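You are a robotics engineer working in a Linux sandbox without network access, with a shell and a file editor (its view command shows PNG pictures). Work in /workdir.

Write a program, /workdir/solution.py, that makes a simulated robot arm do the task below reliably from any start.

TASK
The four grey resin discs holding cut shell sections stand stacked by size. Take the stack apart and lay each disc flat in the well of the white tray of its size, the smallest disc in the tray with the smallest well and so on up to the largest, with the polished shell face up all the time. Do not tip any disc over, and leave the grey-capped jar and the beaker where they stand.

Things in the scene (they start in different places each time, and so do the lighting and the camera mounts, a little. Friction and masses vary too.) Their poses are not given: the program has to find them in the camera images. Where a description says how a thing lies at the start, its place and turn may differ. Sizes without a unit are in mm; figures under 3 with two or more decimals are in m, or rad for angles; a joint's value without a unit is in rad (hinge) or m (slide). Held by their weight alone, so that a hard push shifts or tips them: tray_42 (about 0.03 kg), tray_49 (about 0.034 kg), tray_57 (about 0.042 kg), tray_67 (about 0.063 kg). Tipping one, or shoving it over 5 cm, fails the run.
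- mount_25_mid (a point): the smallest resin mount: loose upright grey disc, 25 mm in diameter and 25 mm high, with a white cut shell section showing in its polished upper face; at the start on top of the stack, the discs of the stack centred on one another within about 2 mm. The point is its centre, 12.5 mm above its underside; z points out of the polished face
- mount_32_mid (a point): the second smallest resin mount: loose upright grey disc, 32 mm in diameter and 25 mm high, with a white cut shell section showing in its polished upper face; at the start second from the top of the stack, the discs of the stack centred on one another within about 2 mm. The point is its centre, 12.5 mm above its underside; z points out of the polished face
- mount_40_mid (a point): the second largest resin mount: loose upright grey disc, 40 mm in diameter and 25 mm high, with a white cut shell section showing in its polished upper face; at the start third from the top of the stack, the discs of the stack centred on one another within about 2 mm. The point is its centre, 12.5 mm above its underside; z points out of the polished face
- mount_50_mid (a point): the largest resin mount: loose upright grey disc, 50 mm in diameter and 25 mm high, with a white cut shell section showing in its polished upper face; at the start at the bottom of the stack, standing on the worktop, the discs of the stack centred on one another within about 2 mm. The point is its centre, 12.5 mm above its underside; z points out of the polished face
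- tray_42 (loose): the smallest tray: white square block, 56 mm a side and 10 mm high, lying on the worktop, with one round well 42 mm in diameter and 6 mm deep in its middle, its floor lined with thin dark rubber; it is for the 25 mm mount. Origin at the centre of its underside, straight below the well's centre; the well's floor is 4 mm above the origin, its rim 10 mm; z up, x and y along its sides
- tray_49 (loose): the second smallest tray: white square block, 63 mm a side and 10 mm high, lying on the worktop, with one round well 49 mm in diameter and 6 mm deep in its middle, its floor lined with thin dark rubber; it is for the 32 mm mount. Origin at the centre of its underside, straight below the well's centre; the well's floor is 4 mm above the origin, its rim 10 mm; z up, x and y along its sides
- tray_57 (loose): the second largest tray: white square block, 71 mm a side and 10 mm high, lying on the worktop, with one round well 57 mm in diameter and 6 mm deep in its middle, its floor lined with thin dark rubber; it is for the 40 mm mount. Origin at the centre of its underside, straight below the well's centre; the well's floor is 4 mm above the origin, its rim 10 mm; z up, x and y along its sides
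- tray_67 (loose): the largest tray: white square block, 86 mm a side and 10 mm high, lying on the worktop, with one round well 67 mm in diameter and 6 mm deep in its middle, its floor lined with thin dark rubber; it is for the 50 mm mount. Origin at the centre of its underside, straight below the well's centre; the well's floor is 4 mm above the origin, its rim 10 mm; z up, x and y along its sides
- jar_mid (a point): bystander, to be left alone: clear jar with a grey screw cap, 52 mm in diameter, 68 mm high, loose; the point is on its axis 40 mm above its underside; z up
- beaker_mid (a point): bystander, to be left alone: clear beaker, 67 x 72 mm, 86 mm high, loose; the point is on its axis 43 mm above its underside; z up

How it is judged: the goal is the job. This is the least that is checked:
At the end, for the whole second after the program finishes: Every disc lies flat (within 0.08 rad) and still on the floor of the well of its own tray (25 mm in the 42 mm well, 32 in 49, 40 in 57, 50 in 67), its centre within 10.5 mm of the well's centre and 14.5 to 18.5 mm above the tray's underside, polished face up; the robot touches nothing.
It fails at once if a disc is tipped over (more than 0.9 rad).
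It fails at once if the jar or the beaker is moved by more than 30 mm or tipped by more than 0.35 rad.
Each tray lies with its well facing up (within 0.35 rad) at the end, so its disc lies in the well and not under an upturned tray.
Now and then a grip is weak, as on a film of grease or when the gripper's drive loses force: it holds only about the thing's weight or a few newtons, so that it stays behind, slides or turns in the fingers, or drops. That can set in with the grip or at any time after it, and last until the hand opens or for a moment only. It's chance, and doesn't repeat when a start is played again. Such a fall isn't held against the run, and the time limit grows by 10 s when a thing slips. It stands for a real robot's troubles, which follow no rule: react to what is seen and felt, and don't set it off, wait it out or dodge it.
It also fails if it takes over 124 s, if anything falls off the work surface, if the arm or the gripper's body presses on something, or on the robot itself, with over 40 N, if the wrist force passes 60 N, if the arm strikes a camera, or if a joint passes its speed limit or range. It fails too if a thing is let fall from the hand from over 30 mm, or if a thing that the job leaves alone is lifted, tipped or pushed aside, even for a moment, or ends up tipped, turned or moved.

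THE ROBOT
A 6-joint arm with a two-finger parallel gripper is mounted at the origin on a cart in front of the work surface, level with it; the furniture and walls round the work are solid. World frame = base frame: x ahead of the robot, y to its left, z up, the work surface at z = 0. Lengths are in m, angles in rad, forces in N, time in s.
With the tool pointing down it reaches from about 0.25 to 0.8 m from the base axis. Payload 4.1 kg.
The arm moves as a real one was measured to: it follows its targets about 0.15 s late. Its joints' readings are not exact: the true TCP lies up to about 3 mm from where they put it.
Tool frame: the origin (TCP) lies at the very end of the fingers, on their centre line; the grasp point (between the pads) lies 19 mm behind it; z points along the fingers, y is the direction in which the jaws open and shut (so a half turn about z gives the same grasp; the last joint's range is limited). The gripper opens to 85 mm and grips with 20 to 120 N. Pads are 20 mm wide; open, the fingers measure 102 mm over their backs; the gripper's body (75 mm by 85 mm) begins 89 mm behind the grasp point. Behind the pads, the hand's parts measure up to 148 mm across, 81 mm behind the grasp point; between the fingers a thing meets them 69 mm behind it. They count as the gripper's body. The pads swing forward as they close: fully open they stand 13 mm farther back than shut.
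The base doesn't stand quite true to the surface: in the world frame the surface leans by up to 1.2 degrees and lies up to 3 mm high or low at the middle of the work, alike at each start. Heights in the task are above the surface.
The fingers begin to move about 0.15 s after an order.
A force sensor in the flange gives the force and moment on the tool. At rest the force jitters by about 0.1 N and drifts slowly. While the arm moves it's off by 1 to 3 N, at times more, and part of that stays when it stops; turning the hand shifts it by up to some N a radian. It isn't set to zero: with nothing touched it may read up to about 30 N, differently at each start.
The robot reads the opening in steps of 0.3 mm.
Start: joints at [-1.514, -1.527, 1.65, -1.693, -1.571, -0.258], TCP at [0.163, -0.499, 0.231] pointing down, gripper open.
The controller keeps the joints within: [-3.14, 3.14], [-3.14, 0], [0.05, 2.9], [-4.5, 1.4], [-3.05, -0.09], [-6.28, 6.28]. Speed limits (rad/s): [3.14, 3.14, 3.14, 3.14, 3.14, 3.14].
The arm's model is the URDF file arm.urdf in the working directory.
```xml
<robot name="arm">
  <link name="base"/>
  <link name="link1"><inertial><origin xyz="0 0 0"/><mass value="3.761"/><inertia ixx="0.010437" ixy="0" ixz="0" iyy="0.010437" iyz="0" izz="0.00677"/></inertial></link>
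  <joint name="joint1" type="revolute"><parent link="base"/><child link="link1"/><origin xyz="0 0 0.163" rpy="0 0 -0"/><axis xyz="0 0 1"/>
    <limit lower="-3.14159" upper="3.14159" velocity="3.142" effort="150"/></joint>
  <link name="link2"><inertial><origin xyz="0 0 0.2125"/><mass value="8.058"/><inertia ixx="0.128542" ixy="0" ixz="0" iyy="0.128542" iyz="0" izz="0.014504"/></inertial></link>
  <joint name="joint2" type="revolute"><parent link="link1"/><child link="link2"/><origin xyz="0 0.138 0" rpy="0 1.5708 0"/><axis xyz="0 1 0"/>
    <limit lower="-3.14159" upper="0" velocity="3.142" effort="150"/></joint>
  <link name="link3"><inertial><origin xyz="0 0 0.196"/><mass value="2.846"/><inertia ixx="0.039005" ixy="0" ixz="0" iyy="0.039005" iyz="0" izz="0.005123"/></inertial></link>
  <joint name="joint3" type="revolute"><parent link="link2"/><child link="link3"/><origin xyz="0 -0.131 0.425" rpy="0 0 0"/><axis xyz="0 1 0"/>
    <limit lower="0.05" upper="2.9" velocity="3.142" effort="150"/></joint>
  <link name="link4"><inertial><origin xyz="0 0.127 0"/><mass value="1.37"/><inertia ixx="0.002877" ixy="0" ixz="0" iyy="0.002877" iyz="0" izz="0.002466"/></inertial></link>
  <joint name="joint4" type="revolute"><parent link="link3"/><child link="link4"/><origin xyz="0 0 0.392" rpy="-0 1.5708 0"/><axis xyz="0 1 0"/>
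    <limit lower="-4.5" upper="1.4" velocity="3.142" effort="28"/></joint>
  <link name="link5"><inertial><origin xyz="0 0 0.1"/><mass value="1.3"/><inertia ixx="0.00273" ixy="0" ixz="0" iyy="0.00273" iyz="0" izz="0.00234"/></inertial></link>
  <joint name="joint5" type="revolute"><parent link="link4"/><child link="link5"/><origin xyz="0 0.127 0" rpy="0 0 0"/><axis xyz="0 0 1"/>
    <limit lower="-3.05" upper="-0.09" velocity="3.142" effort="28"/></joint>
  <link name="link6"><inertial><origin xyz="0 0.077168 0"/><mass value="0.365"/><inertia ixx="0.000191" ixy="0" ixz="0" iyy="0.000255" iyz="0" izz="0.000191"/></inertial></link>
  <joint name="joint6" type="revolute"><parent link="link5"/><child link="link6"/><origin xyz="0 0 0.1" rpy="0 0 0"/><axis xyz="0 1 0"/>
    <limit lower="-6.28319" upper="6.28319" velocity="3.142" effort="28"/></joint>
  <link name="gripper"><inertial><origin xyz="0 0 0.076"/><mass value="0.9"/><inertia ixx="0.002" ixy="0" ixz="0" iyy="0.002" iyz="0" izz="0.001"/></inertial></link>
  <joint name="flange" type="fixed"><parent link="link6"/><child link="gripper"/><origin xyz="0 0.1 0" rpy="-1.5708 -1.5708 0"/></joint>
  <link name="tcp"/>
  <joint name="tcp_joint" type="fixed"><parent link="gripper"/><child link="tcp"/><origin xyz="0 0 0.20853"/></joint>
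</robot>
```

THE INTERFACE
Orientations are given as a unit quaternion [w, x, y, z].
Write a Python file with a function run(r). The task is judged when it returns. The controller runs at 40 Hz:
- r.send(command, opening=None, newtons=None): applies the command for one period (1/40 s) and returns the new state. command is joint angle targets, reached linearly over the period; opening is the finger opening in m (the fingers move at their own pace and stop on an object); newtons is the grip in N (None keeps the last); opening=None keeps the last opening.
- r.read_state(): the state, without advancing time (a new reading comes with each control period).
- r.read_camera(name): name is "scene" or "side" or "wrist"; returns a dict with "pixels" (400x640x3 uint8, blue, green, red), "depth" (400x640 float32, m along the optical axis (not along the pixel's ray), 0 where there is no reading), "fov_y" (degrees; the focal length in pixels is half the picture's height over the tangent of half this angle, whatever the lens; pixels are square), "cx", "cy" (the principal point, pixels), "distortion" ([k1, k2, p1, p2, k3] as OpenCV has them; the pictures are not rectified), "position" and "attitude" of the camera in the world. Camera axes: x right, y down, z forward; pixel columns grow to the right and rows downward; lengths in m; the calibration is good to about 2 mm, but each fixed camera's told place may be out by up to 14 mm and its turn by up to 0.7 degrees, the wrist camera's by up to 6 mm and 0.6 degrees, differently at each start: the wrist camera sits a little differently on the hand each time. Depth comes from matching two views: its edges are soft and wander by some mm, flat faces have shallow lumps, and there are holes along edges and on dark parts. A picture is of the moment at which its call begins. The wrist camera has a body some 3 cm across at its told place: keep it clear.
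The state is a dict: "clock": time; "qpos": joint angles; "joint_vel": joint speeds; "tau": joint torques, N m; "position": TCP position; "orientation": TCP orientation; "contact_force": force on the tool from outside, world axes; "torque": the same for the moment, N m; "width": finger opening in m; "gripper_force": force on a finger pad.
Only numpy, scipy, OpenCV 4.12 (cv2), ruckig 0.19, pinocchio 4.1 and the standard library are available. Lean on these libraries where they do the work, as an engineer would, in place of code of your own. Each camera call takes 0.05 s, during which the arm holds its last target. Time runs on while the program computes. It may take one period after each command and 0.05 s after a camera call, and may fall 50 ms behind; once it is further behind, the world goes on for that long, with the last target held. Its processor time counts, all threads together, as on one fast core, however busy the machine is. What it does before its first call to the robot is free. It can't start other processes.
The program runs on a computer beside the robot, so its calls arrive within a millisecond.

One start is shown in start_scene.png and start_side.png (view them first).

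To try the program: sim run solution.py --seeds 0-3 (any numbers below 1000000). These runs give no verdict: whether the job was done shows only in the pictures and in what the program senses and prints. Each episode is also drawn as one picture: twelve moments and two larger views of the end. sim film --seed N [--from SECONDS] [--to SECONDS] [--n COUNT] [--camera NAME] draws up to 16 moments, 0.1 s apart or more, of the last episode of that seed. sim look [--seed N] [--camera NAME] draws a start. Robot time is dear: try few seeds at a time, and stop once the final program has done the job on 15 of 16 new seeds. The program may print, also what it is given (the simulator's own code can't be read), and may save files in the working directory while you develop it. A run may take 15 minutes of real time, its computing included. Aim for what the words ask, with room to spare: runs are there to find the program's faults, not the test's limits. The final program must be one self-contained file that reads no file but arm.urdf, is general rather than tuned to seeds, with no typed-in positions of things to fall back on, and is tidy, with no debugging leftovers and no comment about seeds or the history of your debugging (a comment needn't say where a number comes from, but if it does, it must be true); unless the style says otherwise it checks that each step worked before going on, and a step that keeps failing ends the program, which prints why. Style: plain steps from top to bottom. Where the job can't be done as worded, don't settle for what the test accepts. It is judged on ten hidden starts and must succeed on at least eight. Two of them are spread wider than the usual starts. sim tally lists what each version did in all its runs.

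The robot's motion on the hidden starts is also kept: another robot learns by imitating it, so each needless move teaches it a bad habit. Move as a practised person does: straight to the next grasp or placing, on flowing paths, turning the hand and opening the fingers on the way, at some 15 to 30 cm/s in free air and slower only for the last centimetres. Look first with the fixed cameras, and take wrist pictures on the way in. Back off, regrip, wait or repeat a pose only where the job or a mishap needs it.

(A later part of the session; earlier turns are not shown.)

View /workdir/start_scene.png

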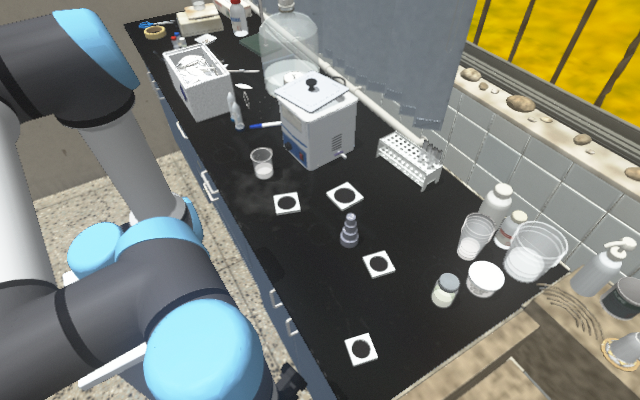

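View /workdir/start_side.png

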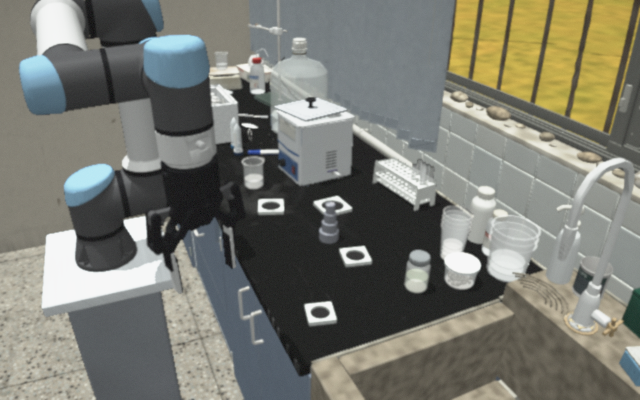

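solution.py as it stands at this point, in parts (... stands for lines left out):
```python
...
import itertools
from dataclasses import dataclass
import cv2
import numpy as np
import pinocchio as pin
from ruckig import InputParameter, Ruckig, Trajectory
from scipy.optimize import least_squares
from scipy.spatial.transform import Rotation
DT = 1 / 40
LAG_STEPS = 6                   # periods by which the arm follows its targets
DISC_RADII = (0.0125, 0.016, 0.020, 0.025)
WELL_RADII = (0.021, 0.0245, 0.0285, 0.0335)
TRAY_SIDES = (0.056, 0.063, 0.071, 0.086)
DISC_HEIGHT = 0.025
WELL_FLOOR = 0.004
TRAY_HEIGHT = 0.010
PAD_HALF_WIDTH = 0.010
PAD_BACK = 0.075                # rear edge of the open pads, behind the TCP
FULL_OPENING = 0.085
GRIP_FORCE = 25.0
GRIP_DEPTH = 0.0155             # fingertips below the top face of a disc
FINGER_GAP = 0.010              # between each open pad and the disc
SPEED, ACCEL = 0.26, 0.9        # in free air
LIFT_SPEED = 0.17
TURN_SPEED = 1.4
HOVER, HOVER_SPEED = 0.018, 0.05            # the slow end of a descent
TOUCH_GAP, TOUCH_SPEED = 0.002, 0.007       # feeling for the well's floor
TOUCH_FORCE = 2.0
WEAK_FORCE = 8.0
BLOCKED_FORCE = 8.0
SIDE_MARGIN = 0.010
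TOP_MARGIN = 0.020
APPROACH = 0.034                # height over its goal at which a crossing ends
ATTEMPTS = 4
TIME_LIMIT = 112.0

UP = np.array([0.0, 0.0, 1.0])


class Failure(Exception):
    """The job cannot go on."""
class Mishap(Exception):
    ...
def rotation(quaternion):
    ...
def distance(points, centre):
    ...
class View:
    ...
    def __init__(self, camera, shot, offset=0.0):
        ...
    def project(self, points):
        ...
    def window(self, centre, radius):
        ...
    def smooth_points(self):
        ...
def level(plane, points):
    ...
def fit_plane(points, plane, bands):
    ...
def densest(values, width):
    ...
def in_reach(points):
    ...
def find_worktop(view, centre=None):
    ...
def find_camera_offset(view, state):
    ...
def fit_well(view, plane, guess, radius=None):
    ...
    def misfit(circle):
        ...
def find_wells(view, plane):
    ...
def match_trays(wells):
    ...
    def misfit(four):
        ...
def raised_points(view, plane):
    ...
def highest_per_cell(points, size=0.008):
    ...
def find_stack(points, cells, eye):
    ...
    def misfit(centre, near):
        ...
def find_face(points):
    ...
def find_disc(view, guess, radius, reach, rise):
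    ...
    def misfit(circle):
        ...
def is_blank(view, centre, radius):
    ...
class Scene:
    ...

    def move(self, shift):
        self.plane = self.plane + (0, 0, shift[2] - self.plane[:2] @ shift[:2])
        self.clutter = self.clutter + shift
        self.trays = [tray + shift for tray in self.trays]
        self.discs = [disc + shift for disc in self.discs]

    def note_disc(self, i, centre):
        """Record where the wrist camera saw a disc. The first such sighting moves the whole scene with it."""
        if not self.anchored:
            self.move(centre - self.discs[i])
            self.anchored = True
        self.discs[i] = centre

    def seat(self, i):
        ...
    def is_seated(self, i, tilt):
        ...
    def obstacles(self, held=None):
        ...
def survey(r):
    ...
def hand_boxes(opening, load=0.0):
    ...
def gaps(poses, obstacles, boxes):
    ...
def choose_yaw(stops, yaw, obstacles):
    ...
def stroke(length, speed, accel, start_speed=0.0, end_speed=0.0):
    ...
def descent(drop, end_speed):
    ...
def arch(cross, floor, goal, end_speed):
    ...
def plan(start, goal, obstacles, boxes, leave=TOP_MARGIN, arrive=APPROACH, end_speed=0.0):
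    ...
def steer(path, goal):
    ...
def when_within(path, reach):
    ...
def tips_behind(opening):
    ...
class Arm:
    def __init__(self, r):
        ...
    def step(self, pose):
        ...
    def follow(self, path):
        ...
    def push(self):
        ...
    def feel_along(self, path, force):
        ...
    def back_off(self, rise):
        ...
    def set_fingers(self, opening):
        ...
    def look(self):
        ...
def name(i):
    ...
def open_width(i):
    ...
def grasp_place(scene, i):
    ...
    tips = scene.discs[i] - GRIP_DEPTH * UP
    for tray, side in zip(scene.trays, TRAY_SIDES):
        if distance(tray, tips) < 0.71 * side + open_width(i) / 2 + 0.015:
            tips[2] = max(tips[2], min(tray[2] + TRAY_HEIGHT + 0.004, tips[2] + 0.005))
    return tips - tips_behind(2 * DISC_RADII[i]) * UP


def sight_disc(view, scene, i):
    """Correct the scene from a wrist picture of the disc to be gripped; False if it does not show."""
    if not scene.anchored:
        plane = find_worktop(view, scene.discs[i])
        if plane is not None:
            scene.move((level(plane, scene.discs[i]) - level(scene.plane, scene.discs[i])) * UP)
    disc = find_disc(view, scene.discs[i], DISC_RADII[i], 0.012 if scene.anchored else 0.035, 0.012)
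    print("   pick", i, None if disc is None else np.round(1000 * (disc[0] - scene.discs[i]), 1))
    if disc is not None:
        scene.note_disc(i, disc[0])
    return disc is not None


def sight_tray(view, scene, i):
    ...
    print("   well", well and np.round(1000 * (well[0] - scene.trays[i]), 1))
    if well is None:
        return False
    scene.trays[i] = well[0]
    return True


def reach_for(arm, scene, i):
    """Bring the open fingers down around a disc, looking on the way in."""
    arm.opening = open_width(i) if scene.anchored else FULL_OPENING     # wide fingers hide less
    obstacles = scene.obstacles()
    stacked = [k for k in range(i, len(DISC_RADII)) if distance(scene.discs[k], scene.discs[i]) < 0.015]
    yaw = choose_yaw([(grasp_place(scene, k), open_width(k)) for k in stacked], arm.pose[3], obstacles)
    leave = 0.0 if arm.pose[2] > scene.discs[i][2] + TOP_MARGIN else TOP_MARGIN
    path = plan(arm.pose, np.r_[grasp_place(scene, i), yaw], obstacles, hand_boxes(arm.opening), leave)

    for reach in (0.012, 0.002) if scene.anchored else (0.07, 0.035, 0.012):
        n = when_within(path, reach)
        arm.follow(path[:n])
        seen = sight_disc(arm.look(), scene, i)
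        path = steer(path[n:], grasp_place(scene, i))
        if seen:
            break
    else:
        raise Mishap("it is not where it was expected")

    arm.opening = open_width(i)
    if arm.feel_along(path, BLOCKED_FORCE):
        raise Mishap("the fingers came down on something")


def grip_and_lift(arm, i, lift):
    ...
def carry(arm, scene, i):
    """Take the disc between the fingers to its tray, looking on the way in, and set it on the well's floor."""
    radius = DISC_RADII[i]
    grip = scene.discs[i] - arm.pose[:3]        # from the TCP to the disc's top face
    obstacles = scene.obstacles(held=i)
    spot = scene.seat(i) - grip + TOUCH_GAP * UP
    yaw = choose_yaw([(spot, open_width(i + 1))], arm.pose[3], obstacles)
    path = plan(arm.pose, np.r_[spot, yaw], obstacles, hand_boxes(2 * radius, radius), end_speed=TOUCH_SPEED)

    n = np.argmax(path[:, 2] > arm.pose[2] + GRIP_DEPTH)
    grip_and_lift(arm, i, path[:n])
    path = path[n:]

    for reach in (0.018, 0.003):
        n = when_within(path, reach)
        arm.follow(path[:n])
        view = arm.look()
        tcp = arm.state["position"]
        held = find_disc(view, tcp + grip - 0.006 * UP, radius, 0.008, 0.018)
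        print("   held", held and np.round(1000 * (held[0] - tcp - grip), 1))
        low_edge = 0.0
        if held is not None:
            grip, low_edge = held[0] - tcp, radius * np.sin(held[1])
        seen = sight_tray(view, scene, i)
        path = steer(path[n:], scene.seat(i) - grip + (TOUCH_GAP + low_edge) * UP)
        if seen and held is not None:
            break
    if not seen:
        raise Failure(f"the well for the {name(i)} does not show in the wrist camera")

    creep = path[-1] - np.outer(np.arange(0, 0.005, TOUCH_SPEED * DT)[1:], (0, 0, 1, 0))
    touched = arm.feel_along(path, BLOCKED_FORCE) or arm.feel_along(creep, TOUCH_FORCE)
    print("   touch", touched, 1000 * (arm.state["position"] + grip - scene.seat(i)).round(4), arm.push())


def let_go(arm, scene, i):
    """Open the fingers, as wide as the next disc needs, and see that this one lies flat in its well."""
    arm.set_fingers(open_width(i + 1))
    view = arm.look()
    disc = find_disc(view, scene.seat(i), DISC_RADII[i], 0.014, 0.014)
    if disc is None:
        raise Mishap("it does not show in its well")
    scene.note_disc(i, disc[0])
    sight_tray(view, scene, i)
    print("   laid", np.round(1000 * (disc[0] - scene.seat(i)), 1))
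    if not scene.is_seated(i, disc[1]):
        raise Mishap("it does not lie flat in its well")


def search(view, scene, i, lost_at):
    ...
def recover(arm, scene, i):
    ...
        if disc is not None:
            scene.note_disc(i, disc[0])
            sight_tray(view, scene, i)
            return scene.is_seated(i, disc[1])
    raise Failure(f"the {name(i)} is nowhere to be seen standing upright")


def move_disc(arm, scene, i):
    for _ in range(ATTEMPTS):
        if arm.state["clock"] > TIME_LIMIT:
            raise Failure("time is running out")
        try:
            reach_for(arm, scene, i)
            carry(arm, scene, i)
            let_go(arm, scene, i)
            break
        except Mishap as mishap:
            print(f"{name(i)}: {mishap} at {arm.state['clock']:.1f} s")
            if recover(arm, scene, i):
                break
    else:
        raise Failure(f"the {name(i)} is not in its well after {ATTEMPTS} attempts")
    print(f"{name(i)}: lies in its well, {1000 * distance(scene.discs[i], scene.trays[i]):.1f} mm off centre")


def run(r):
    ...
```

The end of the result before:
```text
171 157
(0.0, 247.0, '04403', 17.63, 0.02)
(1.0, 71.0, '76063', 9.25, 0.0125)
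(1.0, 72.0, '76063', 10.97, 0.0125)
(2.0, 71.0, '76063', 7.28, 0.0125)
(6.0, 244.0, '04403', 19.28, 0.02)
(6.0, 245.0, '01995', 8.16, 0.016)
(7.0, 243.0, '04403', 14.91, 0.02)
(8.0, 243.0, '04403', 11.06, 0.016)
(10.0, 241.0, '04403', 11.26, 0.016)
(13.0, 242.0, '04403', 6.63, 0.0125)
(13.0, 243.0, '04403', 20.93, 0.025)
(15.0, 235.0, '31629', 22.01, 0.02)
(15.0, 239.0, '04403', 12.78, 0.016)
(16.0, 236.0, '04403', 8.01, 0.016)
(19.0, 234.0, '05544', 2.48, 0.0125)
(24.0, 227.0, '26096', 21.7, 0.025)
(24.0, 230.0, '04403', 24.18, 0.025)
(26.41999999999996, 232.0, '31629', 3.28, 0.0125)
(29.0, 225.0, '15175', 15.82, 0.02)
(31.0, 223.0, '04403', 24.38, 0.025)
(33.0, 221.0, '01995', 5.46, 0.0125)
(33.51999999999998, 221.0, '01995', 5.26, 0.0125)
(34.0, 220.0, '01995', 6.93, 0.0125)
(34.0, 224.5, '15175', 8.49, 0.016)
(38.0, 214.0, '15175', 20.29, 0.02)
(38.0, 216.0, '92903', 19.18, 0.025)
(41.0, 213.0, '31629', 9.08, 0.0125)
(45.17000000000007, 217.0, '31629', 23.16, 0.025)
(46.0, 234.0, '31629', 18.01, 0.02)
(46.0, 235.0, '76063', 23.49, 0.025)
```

```bash
cd /workdir; python3 - <<'E'
import re
s=open('solution.py').read()
def rep(a,b):
    global s
    assert s.count(a)==1,(a,s.count(a)); s=s.replace(a,b)
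def between(a,b,new):
    global s
    i=s.index(a);j=s.index(b,i) if b else len(s)
    s=s[:i]+new+s[j:]
s=re.sub(r'^ *print\("[^\n]*\n','',s,flags=re.M)
between("def sight_disc","def reach_for",'''def accept_disc(view, scene, i, centre):
    """Record where the wrist camera saw a disc. The first such sighting moves the whole scene with it."""
    if is_blank(view, centre, DISC_RADII[i]):
        raise Failure(f"the {name(i)} has turned over and its shell face is down")
    if not scene.anchored:
        scene.move(centre - scene.discs[i])
        scene.anchored = True
    scene.discs[i] = centre


def sight_disc(view, scene, i):
    """Correct the scene from a wrist picture of the disc to be gripped; False if it does not show."""
    if not scene.anchored:
        plane = find_worktop(view, scene.discs[i])
        if plane is not None:
            scene.move((level(plane, scene.discs[i]) - level(scene.plane, scene.discs[i])) * UP)
    disc = find_disc(view, scene.discs[i], DISC_RADII[i], 0.012 if scene.anchored else 0.035, 0.012)
    if disc is not None:
        accept_disc(view, scene, i, disc[0])
    return disc is not None


def sight_tray(view, scene, i):
    """Correct a tray's place from a wrist picture; False if its well does not show."""
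    plane = find_worktop(view, scene.trays[i])
    if plane is None:
        return False
    well = fit_well(view, plane, scene.trays[i], WELL_RADII[i])
    centre = scene.trays[i] if well is None else well[0]
    scene.trays[i] = np.r_[centre[:2], level(plane, centre)]
    return well is not None


''')
between("    def note_disc","    def seat","")
s=s.replace("scene.note_disc(i, disc[0])","accept_disc(view, scene, i, disc[0])")
rep('''    if not seen:
        raise Failure(f"the well for the {name(i)} does not show in the wrist camera")
''','')
rep("    touched = arm.feel_along(path, BLOCKED_FORCE) or arm.feel_along(creep, TOUCH_FORCE)\n","    if not arm.feel_along(path, BLOCKED_FORCE):\n        arm.feel_along(creep, TOUCH_FORCE)\n")
between("def move_disc",None,'''def withdraw(arm, scene):
    """Lift the open fingers clear of the last disc."""
    rise = max(scene.discs[-1][2] + 0.04 - arm.pose[2], 0)
    arm.follow(arm.pose + np.outer(stroke(rise, LIFT_SPEED, ACCEL), (0, 0, 1, 0)))
    arm.follow([arm.pose] * LAG_STEPS)


def run(r):
    cv2.setNumThreads(1)
    try:
        arm = Arm(r)
        scene = survey(r)
        for i in range(len(DISC_RADII)):
            for _ in range(ATTEMPTS):
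                if arm.state["clock"] > LAST_START:
                    raise Failure("there is no time left for another attempt")
                try:
                    reach_for(arm, scene, i)
                    carry(arm, scene, i)
                    let_go(arm, scene, i)
                    break
                except Mishap as mishap:
                    print(f"{name(i)}: {mishap} at {arm.state['clock']:.1f} s")
                    if recover(arm, scene, i):
                        break
            else:
                raise Failure(f"the {name(i)} is not in its well after {ATTEMPTS} attempts")
            print(f"{name(i)}: lies in its well, {1000 * distance(scene.discs[i], scene.trays[i]):.1f} mm off centre")
        withdraw(arm, scene)
    except Failure as failure:
        print(f"Stopped: {failure}.")
''')
rep("TIME_LIMIT = 112.0","LAST_START = 112.0              # no attempt begins later than this")
open('solution.py','w').write(s)
E
cat solution.py; awk 'length>120' solution.py
```

```text
"""Unstack four resin discs and lay each in the well of its own tray.

The fixed cameras find the stack, the trays and the obstacles. The wrist camera, calibrated
against the finger pads, corrects each approach on the way in and checks each result.
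Poses are [x, y, z, yaw] of the TCP with the tool pointing down; units are m, rad, s and N.
"""
import itertools
from dataclasses import dataclass

import cv2
import numpy as np
import pinocchio as pin
from ruckig import InputParameter, Ruckig, Trajectory
from scipy.optimize import least_squares
from scipy.spatial.transform import Rotation

DT = 1 / 40
LAG_STEPS = 6                   # periods by which the arm follows its targets

DISC_RADII = (0.0125, 0.016, 0.020, 0.025)
WELL_RADII = (0.021, 0.0245, 0.0285, 0.0335)
TRAY_SIDES = (0.056, 0.063, 0.071, 0.086)
DISC_HEIGHT = 0.025
WELL_FLOOR = 0.004
TRAY_HEIGHT = 0.010

PAD_HALF_WIDTH = 0.010
PAD_BACK = 0.075                # rear edge of the open pads, behind the TCP
FULL_OPENING = 0.085
GRIP_FORCE = 25.0
GRIP_DEPTH = 0.0155             # fingertips below the top face of a disc
FINGER_GAP = 0.010              # between each open pad and the disc

SPEED, ACCEL = 0.26, 0.9        # in free air
LIFT_SPEED = 0.17
TURN_SPEED = 1.4
HOVER, HOVER_SPEED = 0.018, 0.05            # the slow end of a descent
TOUCH_GAP, TOUCH_SPEED = 0.002, 0.007       # feeling for the well's floor
TOUCH_FORCE = 2.0
WEAK_FORCE = 8.0
BLOCKED_FORCE = 8.0
SIDE_MARGIN = 0.010
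TOP_MARGIN = 0.020
APPROACH = 0.034                # height over its goal at which a crossing ends
ATTEMPTS = 4
LAST_START = 112.0              # no attempt begins later than this

UP = np.array([0.0, 0.0, 1.0])


class Failure(Exception):
    """The job cannot go on."""


class Mishap(Exception):
    """A step went wrong and can be tried again."""


def rotation(quaternion):
    return Rotation.from_quat(np.roll(quaternion, -1)).as_matrix()


def distance(points, centre):
    """Horizontal distance."""
    return np.hypot(points[..., 0] - centre[0], points[..., 1] - centre[1])


# ---------------------------------------------------------------- seeing

class View:
    """One picture as grey values and world points (NaN where there is no depth)."""

    rays = {}

    def __init__(self, camera, shot, offset=0.0):
        self.grey = cv2.cvtColor(shot["pixels"], cv2.COLOR_BGR2GRAY)
        height, width = self.grey.shape
        focal = height / 2 / np.tan(np.radians(shot["fov_y"]) / 2)
        self.matrix = np.array([[focal, 0, shot["cx"]], [0, focal, shot["cy"]], [0, 0, 1]])
        self.distortion = np.asarray(shot["distortion"], float)
        self.position = np.asarray(shot["position"]) + offset
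        self.rotation = rotation(shot["attitude"])
        if camera not in self.rays:
            x, y = cv2.initInverseRectificationMap(self.matrix, self.distortion, None, np.eye(3),
                                                   (width, height), cv2.CV_32FC1)
            self.rays[camera] = np.dstack([x, y, np.ones_like(x)])
        self.depth = np.where(shot["depth"] > 0, shot["depth"], np.float32(np.nan))
        self.points = cv2.transform(self.rays[camera] * self.depth[..., None],
                                    np.c_[self.rotation, self.position])

    def project(self, points):
        """Pixel coordinates of world points, in the shape that cv2.remap takes."""
        local = (points.reshape(-1, 3) - self.position) @ self.rotation
        pixels = cv2.projectPoints(local, np.zeros(3), np.zeros(3), self.matrix, self.distortion)[0]
        return pixels.reshape(*points.shape[:-1], 2).astype(np.float32)

    def window(self, centre, radius):
        """Slices of the picture that hold a ball around a world point."""
        corners = centre + radius * np.array(list(itertools.product((-1, 1), repeat=3)))
        pixels = np.clip(self.project(corners), 0, np.array(self.grey.shape[::-1]) - 1).astype(int)
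        (left, top), (right, bottom) = pixels.min(0), pixels.max(0)
        return slice(top, bottom + 1), slice(left, right + 1)

    def smooth_points(self):
        """The points, without those smeared between an edge and its background."""
        slope = np.hypot(*np.gradient(self.depth)) / self.depth * self.matrix[0, 0]
        return self.points[slope < 6]


def level(plane, points):
    """Height of the plane z = a x + b y + c under the points."""
    return plane[0] * points[..., 0] + plane[1] * points[..., 1] + plane[2]


def fit_plane(points, plane, bands):
    """Refine a plane on the points inside ever narrower bands around it."""
    for band in bands:
        inside = points[abs(points[:, 2] - level(plane, points)) < band].astype(float)
        if len(inside) < 30:
            return None
        plane = np.linalg.lstsq(np.c_[inside[:, :2], np.ones(len(inside))], inside[:, 2], rcond=None)[0]
    return plane


def densest(values, width):
    """Middle of the interval of the given width that holds the most values."""
    values = np.sort(values)
    counts = np.searchsorted(values, values + width) - np.arange(len(values))
    first = counts.argmax()
    return float(values[first:first + counts[first]].mean())


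def in_reach(points):
    """True over the work area, which lies ahead of the parked arm."""
    return (points[..., 0] > 0.27) & (distance(points, (0, 0)) < 0.95) & (abs(points[..., 1]) < 0.7)


def find_worktop(view, centre=None):
    """The worktop's plane in this view: all of it, or the part around a centre."""
    points = view.points[::4, ::4].reshape(-1, 3)
    keep = in_reach(points) & (abs(points[:, 2]) < 0.04)
    if centre is not None:
        keep &= distance(points, centre) < 0.15
    if keep.sum() < 100:
        return None
    return fit_plane(points[keep], (0, 0, densest(points[keep, 2], 0.008)), (0.008, 0.004, 0.003, 0.002))


def find_camera_offset(view, state):
    """What to add to the wrist camera's told place, in the tool frame, to put the pads where they are."""
    points = (view.points[view.depth < 0.25] - state["position"]) @ rotation(state["orientation"])
    seen = []
    for side in (-1, 1):
        finger = points[(abs(points[:, 1] * side - state["width"] / 2) < 0.017) & (abs(points[:, 0]) < 0.02)]
        pad = finger[abs(finger[:, 2] + 0.04) < 0.016]
        if len(pad) < 100:
            raise Failure("the wrist camera does not see the finger pads")
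        y = densest(pad[:, 1], 0.0008)
        x = densest(pad[(pad[:, 1] - y) * side > 0.0015, 0], 0.0008)
        face = finger[(abs(finger[:, 1] - y) < 0.0008) & (finger[:, 0] < x - 0.002) & (finger[:, 2] > -0.09)]
        seen.append([x, y, np.percentile(face[:, 2], 2)])
    return np.array([PAD_HALF_WIDTH, 0, -PAD_BACK]) - np.mean(seen, axis=0)


def fit_well(view, plane, guess, radius=None):
    """Centre and radius of a dark well in a white rim near the guess, or None.

    Spokes from the guess find the edge of the dark floor. That edge is the rim on the side
    towards the camera and the foot of the wall on the far side.
    """
    angles = np.linspace(0, 2 * np.pi, 60, endpoint=False)
    spokes = np.c_[np.cos(angles), np.sin(angles), np.zeros(len(angles))]
    radii = np.arange(0.004, 0.054, 0.0005)
    rim = np.array([guess[0], guess[1], level(plane, guess) + TRAY_HEIGHT])
    pixels = view.project(rim + spokes[:, None] * radii[:, None])
    grey = cv2.remap(view.grey, pixels, None, cv2.INTER_LINEAR).astype(float)
    z = cv2.remap(np.ascontiguousarray(view.points[..., 2]), pixels, None, cv2.INTER_NEAREST, borderValue=1.0)
    hidden = z > rim[2] + 0.007
    low = grey[z < rim[2] + 0.007]
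    if len(low) < 300:
        return None
    contrast = np.ptp(np.percentile(low, (10, 95)))
    steps = np.zeros_like(grey)
    steps[:, 4:-4] = grey[:, 8:] - grey[:, :-8]
    edges = []
    for spoke, values, step, covered in zip(spokes, grey, steps, hidden):
        rising = np.flatnonzero(step > max(0.22 * contrast, 20))
        for i in rising:
            if not covered[max(i - 5, 0):i + 9].any():
                i += step[i:i + 8].argmax()
                slope = np.maximum(np.diff(values[i - 4:i + 5]), 0) ** 2
                edges.append(rim + spoke * np.average(radii[i - 4:i + 4] + 0.00025, weights=slope + 1e-9))
                break
    if len(edges) < 20:
        return None
    edges = np.array(edges)
    feet = edges + (edges - view.position) * (TRAY_HEIGHT - WELL_FLOOR) / (view.position[2] - rim[2])

    def misfit(circle):
        reach = np.maximum(distance(edges, circle), distance(feet, circle))
        return 1000 * (reach - (radius or circle[2] / 1000))

    start = [*guess[:2]] if radius else [*guess[:2], 1000 * np.median(distance(edges, guess))]
    fit = least_squares(misfit, start, loss="cauchy", x_scale="jac", max_nfev=25)
    support = np.sum(abs(fit.fun) < 1.5)
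    if support < (20 if radius else 28):
        return None
    return np.array([*fit.x[:2], level(plane, fit.x)]), radius or fit.x[2] / 1000


def find_wells(view, plane):
    """Centres and radii of the wells of all trays in this view."""
    height = view.points[..., 2] - level(plane, view.points)
    flat = in_reach(view.points) & (height > -0.005) & (height < 0.016)
    worktop = np.median(view.grey[flat])
    white = (flat & (view.grey > 1.5 * worktop + 30)).astype(np.uint8)
    wells = []
    for outline in cv2.findContours(white, cv2.RETR_LIST, cv2.CHAIN_APPROX_NONE)[0]:
        if len(outline) < 25:
            continue
        points = view.points[outline[:, 0, 1], outline[:, 0, 0]]
        centre, size = cv2.minEnclosingCircle(np.ascontiguousarray(points[:, :2]) * 1000)
        well = fit_well(view, plane, np.array(centre) / 1000) if 15 < size < 80 else None
        if well and WELL_RADII[0] - 0.004 < well[1] < WELL_RADII[-1] + 0.004:
            if all(distance(well[0], other) > 0.04 for other, _ in wells):
                wells.append(well)
    return wells


def match_trays(wells):
    """The wells' centres in order of size, or None if no four of them have the right sizes."""
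    def misfit(four):
        return np.abs([radius for _, radius in four] - np.array(WELL_RADII))

    choices = list(itertools.combinations(sorted(wells, key=lambda well: well[1]), 4))
    best = min(choices, key=lambda four: misfit(four).sum(), default=None)
    return [centre for centre, _ in best] if best and misfit(best).max() < 0.003 else None


def raised_points(view, plane):
    """Rows of x, y and height over the worktop for everything taller than a tray."""
    points = view.smooth_points()
    points = points[in_reach(points)].astype(float)
    points[:, 2] -= level(plane, points)
    return points[(points[:, 2] > TRAY_HEIGHT + 0.006) & (points[:, 2] < 0.5)]


def highest_per_cell(points, size=0.008):
    points = points[np.argsort(-points[:, 2])]
    cells = np.floor(points[:, :2] / size).astype(int) @ (1000, 1)
    return points[np.unique(cells, return_index=True)[1]]


def find_stack(points, cells, eye):
    """x and y of the stack's axis: where the raised points best fit a stepped tower, or None."""
    total = len(DISC_RADII) * DISC_HEIGHT

    def misfit(centre, near):
        outline = np.interp(near[:, 2], DISC_HEIGHT * np.arange(0.5, 4), DISC_RADII[::-1])
        off = distance(near, centre) - outline
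        return 1000 * np.where(near[:, 2] > total - 0.008, np.maximum(off, 0), off)

    towers = []
    for peak in cells[abs(cells[:, 2] - total) < 0.012]:
        if cells[distance(cells, peak) < 0.025, 2].max() > peak[2]:
            continue
        near = points[distance(points, peak) < 0.035]
        foot, top = near[near[:, 2] < total / 2], near[near[:, 2] > total - DISC_HEIGHT]
        if len(foot) < 15:
            continue
        fit = least_squares(misfit, peak[:2], args=(near,), loss="soft_l1", x_scale=0.001)
        across = np.cross(np.r_[fit.x - eye[:2], 0], UP)[:2] / distance(fit.x, eye)
        narrow_top = np.percentile(distance(top, fit.x), 75) < DISC_RADII[0] + 0.004
        wide_foot = np.ptp(foot[:, :2] @ across) > 2 * DISC_RADII[2] - 0.005
        if narrow_top and wide_foot:
            towers.append((np.mean(abs(fit.fun)), *fit.x))
    return np.array(min(towers)[1:]) if towers and min(towers)[0] < 3.0 else None


def find_face(points):
    """The roughly level plane on which most of the points lie, or None."""
    points = points[::max(1, len(points) // 600)].astype(float)
    triples = points[np.random.default_rng(0).integers(len(points), size=(80, 3))]
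    planes = (np.linalg.pinv(np.dstack([triples[..., :2], np.ones((80, 3))])) @ triples[..., 2:])[..., 0]
    planes = planes[np.hypot(planes[:, 0], planes[:, 1]) < 0.7]
    if not len(planes):
        return None
    votes = np.sum(abs(points[:, 2, None] - level(planes.T, points[:, None])) < 0.001, axis=0)
    return fit_plane(points, planes[votes.argmax()], (0.001, 0.001))


def find_disc(view, guess, radius, reach, rise):
    """Centre and tilt of a disc's top face, within reach sideways and rise in height of the guess, or None."""
    points = view.points[view.window(guess, radius + reach)]
    near = (distance(points, guess) < radius + reach) & (abs(points[..., 2] - guess[2]) < rise)
    plane = find_face(points[near]) if near.sum() > 100 else None
    if plane is None:
        return None
    above = points[..., 2] - level(plane, points)
    face = cv2.morphologyEx((near & (abs(above) < 0.0015)).astype(np.uint8), cv2.MORPH_OPEN, np.ones((3, 3)))
    outlines = cv2.findContours(face, cv2.RETR_EXTERNAL, cv2.CHAIN_APPROX_NONE)[0]
    if not outlines:
        return None
    columns, rows = max(outlines, key=cv2.contourArea)[:, 0].T
    hidden = cv2.dilate((above > 0.004).astype(np.uint8), np.ones((9, 9)))
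    edge = points[rows, columns][hidden[rows, columns] == 0].astype(float)
    if len(edge) < 30:
        return None

    def misfit(circle):
        return 1000 * (np.linalg.norm(edge - (*circle[:2], level(plane, circle)), axis=1) - circle[2])

    fit = least_squares(misfit, [*edge[:, :2].mean(0), radius], loss="cauchy", x_scale=0.001, max_nfev=25)
    round_part = edge[abs(fit.fun) < 1.2, :2] - fit.x[:2]
    sectors = len(np.unique(np.degrees(np.arctan2(*round_part.T)) // 20))
    if not -0.003 < fit.x[2] - radius < 0.001 or sectors < 8 or len(round_part) < 0.6 * len(edge):
        return None
    return np.array([*fit.x[:2], level(plane, fit.x)]), np.arctan(np.hypot(*plane[:2]))


def is_blank(view, centre, radius):
    """Whether a disc's upper face, in full view and free of glare, lacks the white lines of the shell."""
    window = view.window(centre, radius + 0.005)
    points, grey = view.points[window], view.grey[window]
    face = (distance(points, centre) < 0.8 * radius) & (abs(points[..., 2] - centre[2]) < 0.004)
    pixel = np.linalg.norm(centre - view.position) / view.matrix[0, 0]
    if face.sum() * pixel ** 2 < 0.8 * np.pi * (0.8 * radius) ** 2:
        return False
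    lines = cv2.morphologyEx(grey, cv2.MORPH_TOPHAT, np.ones((5, 5)))
    return np.median(grey[face]) < 200 and np.percentile(lines[face], 97) < 8
< truncated lines 331-468 >
...   path = cross.take(steps - cross_at, axis=0, mode="clip")
    path[:, 2] += rise.take(steps, mode="clip") - fall.take(steps - fall_at, mode="clip")
    return path


def plan(start, goal, obstacles, boxes, leave=TOP_MARGIN, arrive=APPROACH, end_speed=0.0):
    """Poses of one flowing move over the obstacles; it goes straight up by leave and straight down by arrive."""
    span = max(np.linalg.norm((goal - start)[:3]), abs(goal[3] - start[3]) * SPEED / TURN_SPEED, 1e-4)
    share = stroke(span, SPEED, ACCEL) / span
    cross = start + share[:, None] * (goal - start)

    obstacles = obstacles[distance(obstacles, (start + goal) / 2) < distance(goal, start) / 2 + 0.13]
    floor = np.where((1 - share) * span < 0.04, goal[2] + arrive, -np.inf)
    floor = np.maximum(floor, np.where(share * span < 0.04, start[2] + leave, -np.inf))
    for gap, clear in gaps(cross, obstacles, boxes):
        floor = np.maximum(floor, np.where(gap < SIDE_MARGIN, clear + TOP_MARGIN, -np.inf).max(1, initial=-np.inf))
    floor[np.minimum(share, 1 - share) * span < 0.001] = -np.inf

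    paths = []
    for slope in np.linspace(0, 1, 6):
        cross[:, 2] = start[2] + slope * share * (goal[2] - start[2])
        paths.append(arch(cross, floor, goal, end_speed))
    return min(paths, key=lambda path: np.linalg.norm(np.diff(path[:, :3], axis=0), axis=1).sum() + 0.001 * len(path))


def steer(path, goal):
    """The path bent smoothly, early on, to end at a corrected goal."""
    share = np.minimum(np.arange(1, len(path) + 1) / min(12, len(path)), 1)
    return path + (share ** 2 * (3 - 2 * share))[:, None] * np.r_[goal - path[-1, :3], 0]


def when_within(path, reach):
    """The step at which the lagging arm has come within reach sideways of the path's end, and near it in height."""
    near = (distance(path, path[-1]) < reach) & (path[:, 2] < path[-1, 2] + 0.05 + 2 * reach)
    return min(near.argmax() + LAG_STEPS, max(len(path) - 12, 0))


def tips_behind(opening):
    """How far the fingertips stand behind the TCP at this opening."""
    link, offset = 0.0572, 0.0049
    return link - np.sqrt(link ** 2 - (opening / 2 - offset) ** 2)


# ---------------------------------------------------------------- moving

class Arm:
    def __init__(self, r):
        self.r = r
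        self.model = pin.buildModelFromUrdf("arm.urdf")
        self.data = self.model.createData()
        self.tcp = self.model.getFrameId("tcp")
        self.state = r.read_state()
        self.q = np.array(self.state["qpos"])
        axes = rotation(self.state["orientation"])
        self.pose = np.r_[self.state["position"], np.arctan2(axes[1, 0], axes[0, 0])]
        self.stride = np.zeros(4)       # the last period's change of pose
        self.opening = None             # ordered with every period
        self.held_width = None          # the fingers' width while they hold a disc
        self.lifts = []                 # upward force on the tool in each period
        self.camera_offset = find_camera_offset(View("wrist", r.read_camera("wrist")), self.state)

    def step(self, pose):
        """Command one pose for one period, and notice a lost disc."""
        target = pin.SE3(pin.rpy.rpyToMatrix(np.pi, 0, pose[3]), np.array(pose[:3]))
        q = self.q
        for _ in range(3):
            pin.computeJointJacobians(self.model, self.data, q)
            here = pin.updateFramePlacement(self.model, self.data, self.tcp)
            jacobian = pin.getFrameJacobian(self.model, self.data, self.tcp, pin.LOCAL)
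            q = q + np.linalg.solve(jacobian, pin.log(here.actInv(target)).vector)
        if abs(q - self.q).max() > 2.8 * DT:
            raise Failure(f"the arm cannot follow the path at {np.round(pose, 3)}")
        self.q, self.stride, self.pose = q, pose - self.pose, np.array(pose)
        self.state = self.r.send(q, self.opening, GRIP_FORCE)
        self.lifts.append(self.state["contact_force"][2])
        if self.held_width is not None and self.state["width"] < self.held_width - 0.002:
            raise Mishap("it slipped out of the fingers")

    def follow(self, path):
        for pose in path:
            self.step(pose)

    def push(self):
        """How much the upward force on the tool has just risen."""
        return self.lifts[-1] - np.median(self.lifts[-14:])

    def feel_along(self, path, force):
        """Follow a path downwards; at a touch, stop there and return True."""
        for pose in path:
            self.step(pose)
            if self.push() > force:
                self.step(np.r_[pose[:2], min(self.state["position"][2], pose[2] + 0.010), pose[3]])
                return True
        return False

    def back_off(self, rise):
        """Come to rest from any motion, turning upwards at once."""
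        start, stride = self.pose, self.stride * (1, 1, 0, 1)
        rise += max(self.state["position"][2] - start[2], 0)
        for share in np.linspace(0, 1, 13)[1:]:
            ease = 1 - (1 - share) ** 3
            self.step(start + ease * (4 * stride + (0, 0, rise, 0)))
        self.follow([self.pose] * LAG_STEPS)

    def set_fingers(self, opening):
        """Stand still until the fingers have stopped, at the opening or on a disc, and return their width."""
        self.opening, self.held_width = opening, None
        widths = []
        for _ in range(60):
            self.step(self.pose)
            widths.append(self.state["width"])
            if len(widths) > LAG_STEPS + 3 and np.ptp(widths[-3:]) < 0.0004:
                break
        return widths[-1]

    def look(self):
        self.state = self.r.read_state()
        offset = rotation(self.state["orientation"]) @ self.camera_offset
        return View("wrist", self.r.read_camera("wrist"), offset)


# ---------------------------------------------------------------- the job

def name(i):
    return f"{2000 * DISC_RADII[i]:.0f} mm disc"


def open_width(i):
    return 2 * (DISC_RADII[min(i, len(DISC_RADII) - 1)] + FINGER_GAP)


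def grasp_place(scene, i):
    """TCP position for gripping a disc, with the fingertips clear of any tray beside it."""
    tips = scene.discs[i] - GRIP_DEPTH * UP
    for tray, side in zip(scene.trays, TRAY_SIDES):
        if distance(tray, tips) < 0.71 * side + open_width(i) / 2 + 0.015:
            tips[2] = max(tips[2], min(tray[2] + TRAY_HEIGHT + 0.004, tips[2] + 0.005))
    return tips - tips_behind(2 * DISC_RADII[i]) * UP


def accept_disc(view, scene, i, centre):
    """Record where the wrist camera saw a disc. The first such sighting moves the whole scene with it."""
    if is_blank(view, centre, DISC_RADII[i]):
        raise Failure(f"the {name(i)} has turned over and its shell face is down")
    if not scene.anchored:
        scene.move(centre - scene.discs[i])
        scene.anchored = True
    scene.discs[i] = centre


def sight_disc(view, scene, i):
    """Correct the scene from a wrist picture of the disc to be gripped; False if it does not show."""
    if not scene.anchored:
        plane = find_worktop(view, scene.discs[i])
        if plane is not None:
            scene.move((level(plane, scene.discs[i]) - level(scene.plane, scene.discs[i])) * UP)
    disc = find_disc(view, scene.discs[i], DISC_RADII[i], 0.012 if scene.anchored else 0.035, 0.012)
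    if disc is not None:
        accept_disc(view, scene, i, disc[0])
    return disc is not None


def sight_tray(view, scene, i):
    """Correct a tray's place from a wrist picture; False if its well does not show."""
    plane = find_worktop(view, scene.trays[i])
    if plane is None:
        return False
    well = fit_well(view, plane, scene.trays[i], WELL_RADII[i])
    centre = scene.trays[i] if well is None else well[0]
    scene.trays[i] = np.r_[centre[:2], level(plane, centre)]
    return well is not None


def reach_for(arm, scene, i):
    """Bring the open fingers down around a disc, looking on the way in."""
    arm.opening = open_width(i) if scene.anchored else FULL_OPENING     # wide fingers hide less
    obstacles = scene.obstacles()
    stacked = [k for k in range(i, len(DISC_RADII)) if distance(scene.discs[k], scene.discs[i]) < 0.015]
    yaw = choose_yaw([(grasp_place(scene, k), open_width(k)) for k in stacked], arm.pose[3], obstacles)
    leave = 0.0 if arm.pose[2] > scene.discs[i][2] + TOP_MARGIN else TOP_MARGIN
    path = plan(arm.pose, np.r_[grasp_place(scene, i), yaw], obstacles, hand_boxes(arm.opening), leave)

    for reach in (0.012, 0.002) if scene.anchored else (0.07, 0.035, 0.012):
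        n = when_within(path, reach)
        arm.follow(path[:n])
        seen = sight_disc(arm.look(), scene, i)
        path = steer(path[n:], grasp_place(scene, i))
        if seen:
            break
    else:
        raise Mishap("it is not where it was expected")

    arm.opening = open_width(i)
    if arm.feel_along(path, BLOCKED_FORCE):
        raise Mishap("the fingers came down on something")


def grip_and_lift(arm, i, lift):
    """Close on the disc and lift it off. If the pad force gives way, put it back and grip afresh."""
    start = arm.pose
    for _ in range(ATTEMPTS):
        width = arm.set_fingers(0.0)
        if abs(width - 2 * DISC_RADII[i]) > 0.005:
            raise Mishap(f"the fingers closed to {1000 * width:.0f} mm")
        arm.held_width = width
        for pose in lift:
            if arm.state["gripper_force"] < WEAK_FORCE:
                break
            arm.step(pose)
        else:
            return
        print(f"{name(i)}: the grip is weak at {arm.state['clock']:.1f} s")
        arm.feel_along(np.linspace(arm.pose, start, 7)[1:], BLOCKED_FORCE)
        arm.set_fingers(open_width(i))
        arm.step(start)
    raise Mishap("the grip stays weak")


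def carry(arm, scene, i):
    """Take the disc between the fingers to its tray, looking on the way in, and set it on the well's floor."""
    radius = DISC_RADII[i]
    grip = scene.discs[i] - arm.pose[:3]        # from the TCP to the disc's top face
    obstacles = scene.obstacles(held=i)
    spot = scene.seat(i) - grip + TOUCH_GAP * UP
    yaw = choose_yaw([(spot, open_width(i + 1))], arm.pose[3], obstacles)
    path = plan(arm.pose, np.r_[spot, yaw], obstacles, hand_boxes(2 * radius, radius), end_speed=TOUCH_SPEED)

    n = np.argmax(path[:, 2] > arm.pose[2] + GRIP_DEPTH)
    grip_and_lift(arm, i, path[:n])
    path = path[n:]

    for reach in (0.018, 0.003):
        n = when_within(path, reach)
        arm.follow(path[:n])
        view = arm.look()
        tcp = arm.state["position"]
        held = find_disc(view, tcp + grip - 0.006 * UP, radius, 0.008, 0.018)
        low_edge = 0.0
        if held is not None:
            grip, low_edge = held[0] - tcp, radius * np.sin(held[1])
        seen = sight_tray(view, scene, i)
        path = steer(path[n:], scene.seat(i) - grip + (TOUCH_GAP + low_edge) * UP)
        if seen and held is not None:
            break

    creep = path[-1] - np.outer(np.arange(0, 0.005, TOUCH_SPEED * DT)[1:], (0, 0, 1, 0))
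    if not arm.feel_along(path, BLOCKED_FORCE):
        arm.feel_along(creep, TOUCH_FORCE)


def let_go(arm, scene, i):
    """Open the fingers, as wide as the next disc needs, and see that this one lies flat in its well."""
    arm.set_fingers(open_width(i + 1))
    view = arm.look()
    disc = find_disc(view, scene.seat(i), DISC_RADII[i], 0.014, 0.014)
    if disc is None:
        raise Mishap("it does not show in its well")
    accept_disc(view, scene, i, disc[0])
    sight_tray(view, scene, i)
    if not scene.is_seated(i, disc[1]):
        raise Mishap("it does not lie flat in its well")


def search(view, scene, i, lost_at):
    """Centre and tilt of a disc's top face among the raised things that the scene does not explain, or None."""
    plane = find_worktop(view, lost_at)
    if plane is None:
        return None
    points = raised_points(view, plane)
    points = points[(points[:, 2] < DISC_HEIGHT * max(len(DISC_RADII) - i, 2) + 0.008) & (distance(points, lost_at) < 0.3)]
    cells = highest_per_cell(points, 0.004)
    cells[:, 2] += level(plane, cells)
    known = scene.obstacles(held=i)
    explained = (distance(cells[:, None], known.T) < known[:, 3] + 0.008) & (cells[:, 2, None] < known[:, 2] + 0.008)
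    cells = cells[~explained.any(1)]
    for _ in range(4):
        if len(cells) < 8:
            break
        crowd = np.linalg.norm(cells[:, None] - cells, axis=2) < DISC_RADII[i]
        guess = np.median(cells[crowd[crowd.sum(1).argmax()]], axis=0)
        disc = find_disc(view, guess, DISC_RADII[i], 0.012, 0.014)
        if disc is not None:
            return disc
        cells = cells[distance(cells, guess) > DISC_RADII[i] + 0.008]
    return None


def recover(arm, scene, i):
    """Back off and find the disc again, from higher up if need be. True if it lies in its well after all."""
    lost_at = np.array(arm.state["position"])
    arm.opening, arm.held_width = open_width(i), None
    arm.back_off(0.025)
    arm.set_fingers(arm.opening)
    for height in (None, 0.15, 0.22):
        if height:
            vantage = np.r_[lost_at[:2], level(scene.plane, lost_at) + height, arm.pose[3]]
            arm.follow(plan(arm.pose, vantage, scene.obstacles(), hand_boxes(arm.opening), leave=0.0, arrive=0.0))
            arm.follow([arm.pose] * LAG_STEPS)
        view = arm.look()
        disc = search(view, scene, i, lost_at)
        if disc is not None:
            accept_disc(view, scene, i, disc[0])
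            sight_tray(view, scene, i)
            return scene.is_seated(i, disc[1])
    raise Failure(f"the {name(i)} is nowhere to be seen standing upright")


def withdraw(arm, scene):
    """Lift the open fingers clear of the last disc."""
    rise = max(scene.discs[-1][2] + 0.04 - arm.pose[2], 0)
    arm.follow(arm.pose + np.outer(stroke(rise, LIFT_SPEED, ACCEL), (0, 0, 1, 0)))
    arm.follow([arm.pose] * LAG_STEPS)


def run(r):
    cv2.setNumThreads(1)
    try:
        arm = Arm(r)
        scene = survey(r)
        for i in range(len(DISC_RADII)):
            for _ in range(ATTEMPTS):
                if arm.state["clock"] > LAST_START:
                    raise Failure("there is no time left for another attempt")
                try:
                    reach_for(arm, scene, i)
                    carry(arm, scene, i)
                    let_go(arm, scene, i)
                    break
                except Mishap as mishap:
                    print(f"{name(i)}: {mishap} at {arm.state['clock']:.1f} s")
                    if recover(arm, scene, i):
                        break
            else:
                raise Failure(f"the {name(i)} is not in its well after {ATTEMPTS} attempts")
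            print(f"{name(i)}: lies in its well, {1000 * distance(scene.discs[i], scene.trays[i]):.1f} mm off centre")
        withdraw(arm, scene)
    except Failure as failure:
        print(f"Stopped: {failure}.")
    points = points[(points[:, 2] < DISC_HEIGHT * max(len(DISC_RADII) - i, 2) + 0.008) & (distance(points, lost_at) < 0.3)]
```

```bash
cd /workdir; python3 - <<'E'
s=open('solution.py').read()
a="""    points = points[(points[:, 2] < DISC_HEIGHT * max(len(DISC_RADII) - i, 2) + 0.008) & (distance(points, lost_at) < 0.3)]
"""
assert a in s
s=s.replace(a,"""    highest = DISC_HEIGHT * max(len(DISC_RADII) - i, 2) + 0.008
    points = points[(points[:, 2] < highest) & (distance(points, lost_at) < 0.3)]
""")
open('solution.py','w').write(s)
import numpy as np,solution as S
rng=np.random.default_rng(0);worst=0;wa=0
ob=np.array([[.5,0,.088,.03],[.6,.1,.03,.03]])
for k in range(600):
    a=np.r_[.5+rng.normal(0,.1,2)*(1,1)-(0,.5),rng.uniform(.01,.2),-1.2];b=a+np.r_[rng.normal(0,[0,.001,.02,.2][k%4],2),0,rng.choice([0,0,1.5])];b[2]=rng.choice([a[2],rng.uniform(.01,.22)])
    kw=[{},dict(leave=0.,arrive=0.),dict(end_speed=S.TOUCH_SPEED)][k%3]
    p=np.vstack([a,S.plan(a,b,ob,S.hand_boxes(.05),**kw)]);v=np.diff(p[:,:3],axis=0)*40
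    assert abs(p[-1]-b).max()<2e-5,(k,p[-1]-b)
    worst=max(worst,np.linalg.norm(v,axis=1).max());wa=max(wa,np.linalg.norm(np.diff(np.vstack([v[:1]*0,v]),axis=0),axis=1).max()*40)
print(worst,wa)
E
(cat solution.py rec.py inj.py; echo "WHERE={0:-.55,1:.085,2:.10,3:.105}") > dev_drop.py; sim run dev_drop.py --seeds 10
```

```text
0.3162847661047717 1.4286925112394764
seed 10: ran (9.34 s, 0.19 s of it while the program computed)
  peaks (forces smoothed over 0.04 s; joint_speed as a share of its limit): {'wrist_N': 4.46, 'joint_speed': 0.17}
  printed:
    rec 15175
    INJECT 0 [ 0.468 -0.143  0.09 ]
    25 mm disc: it slipped out of the fingers at 4.7 s
    Stopped: the 25 mm disc is nowhere to be seen standing upright.
seed 10 drawn, picture: /workdir/pics/film_22_10.png
1 run
```

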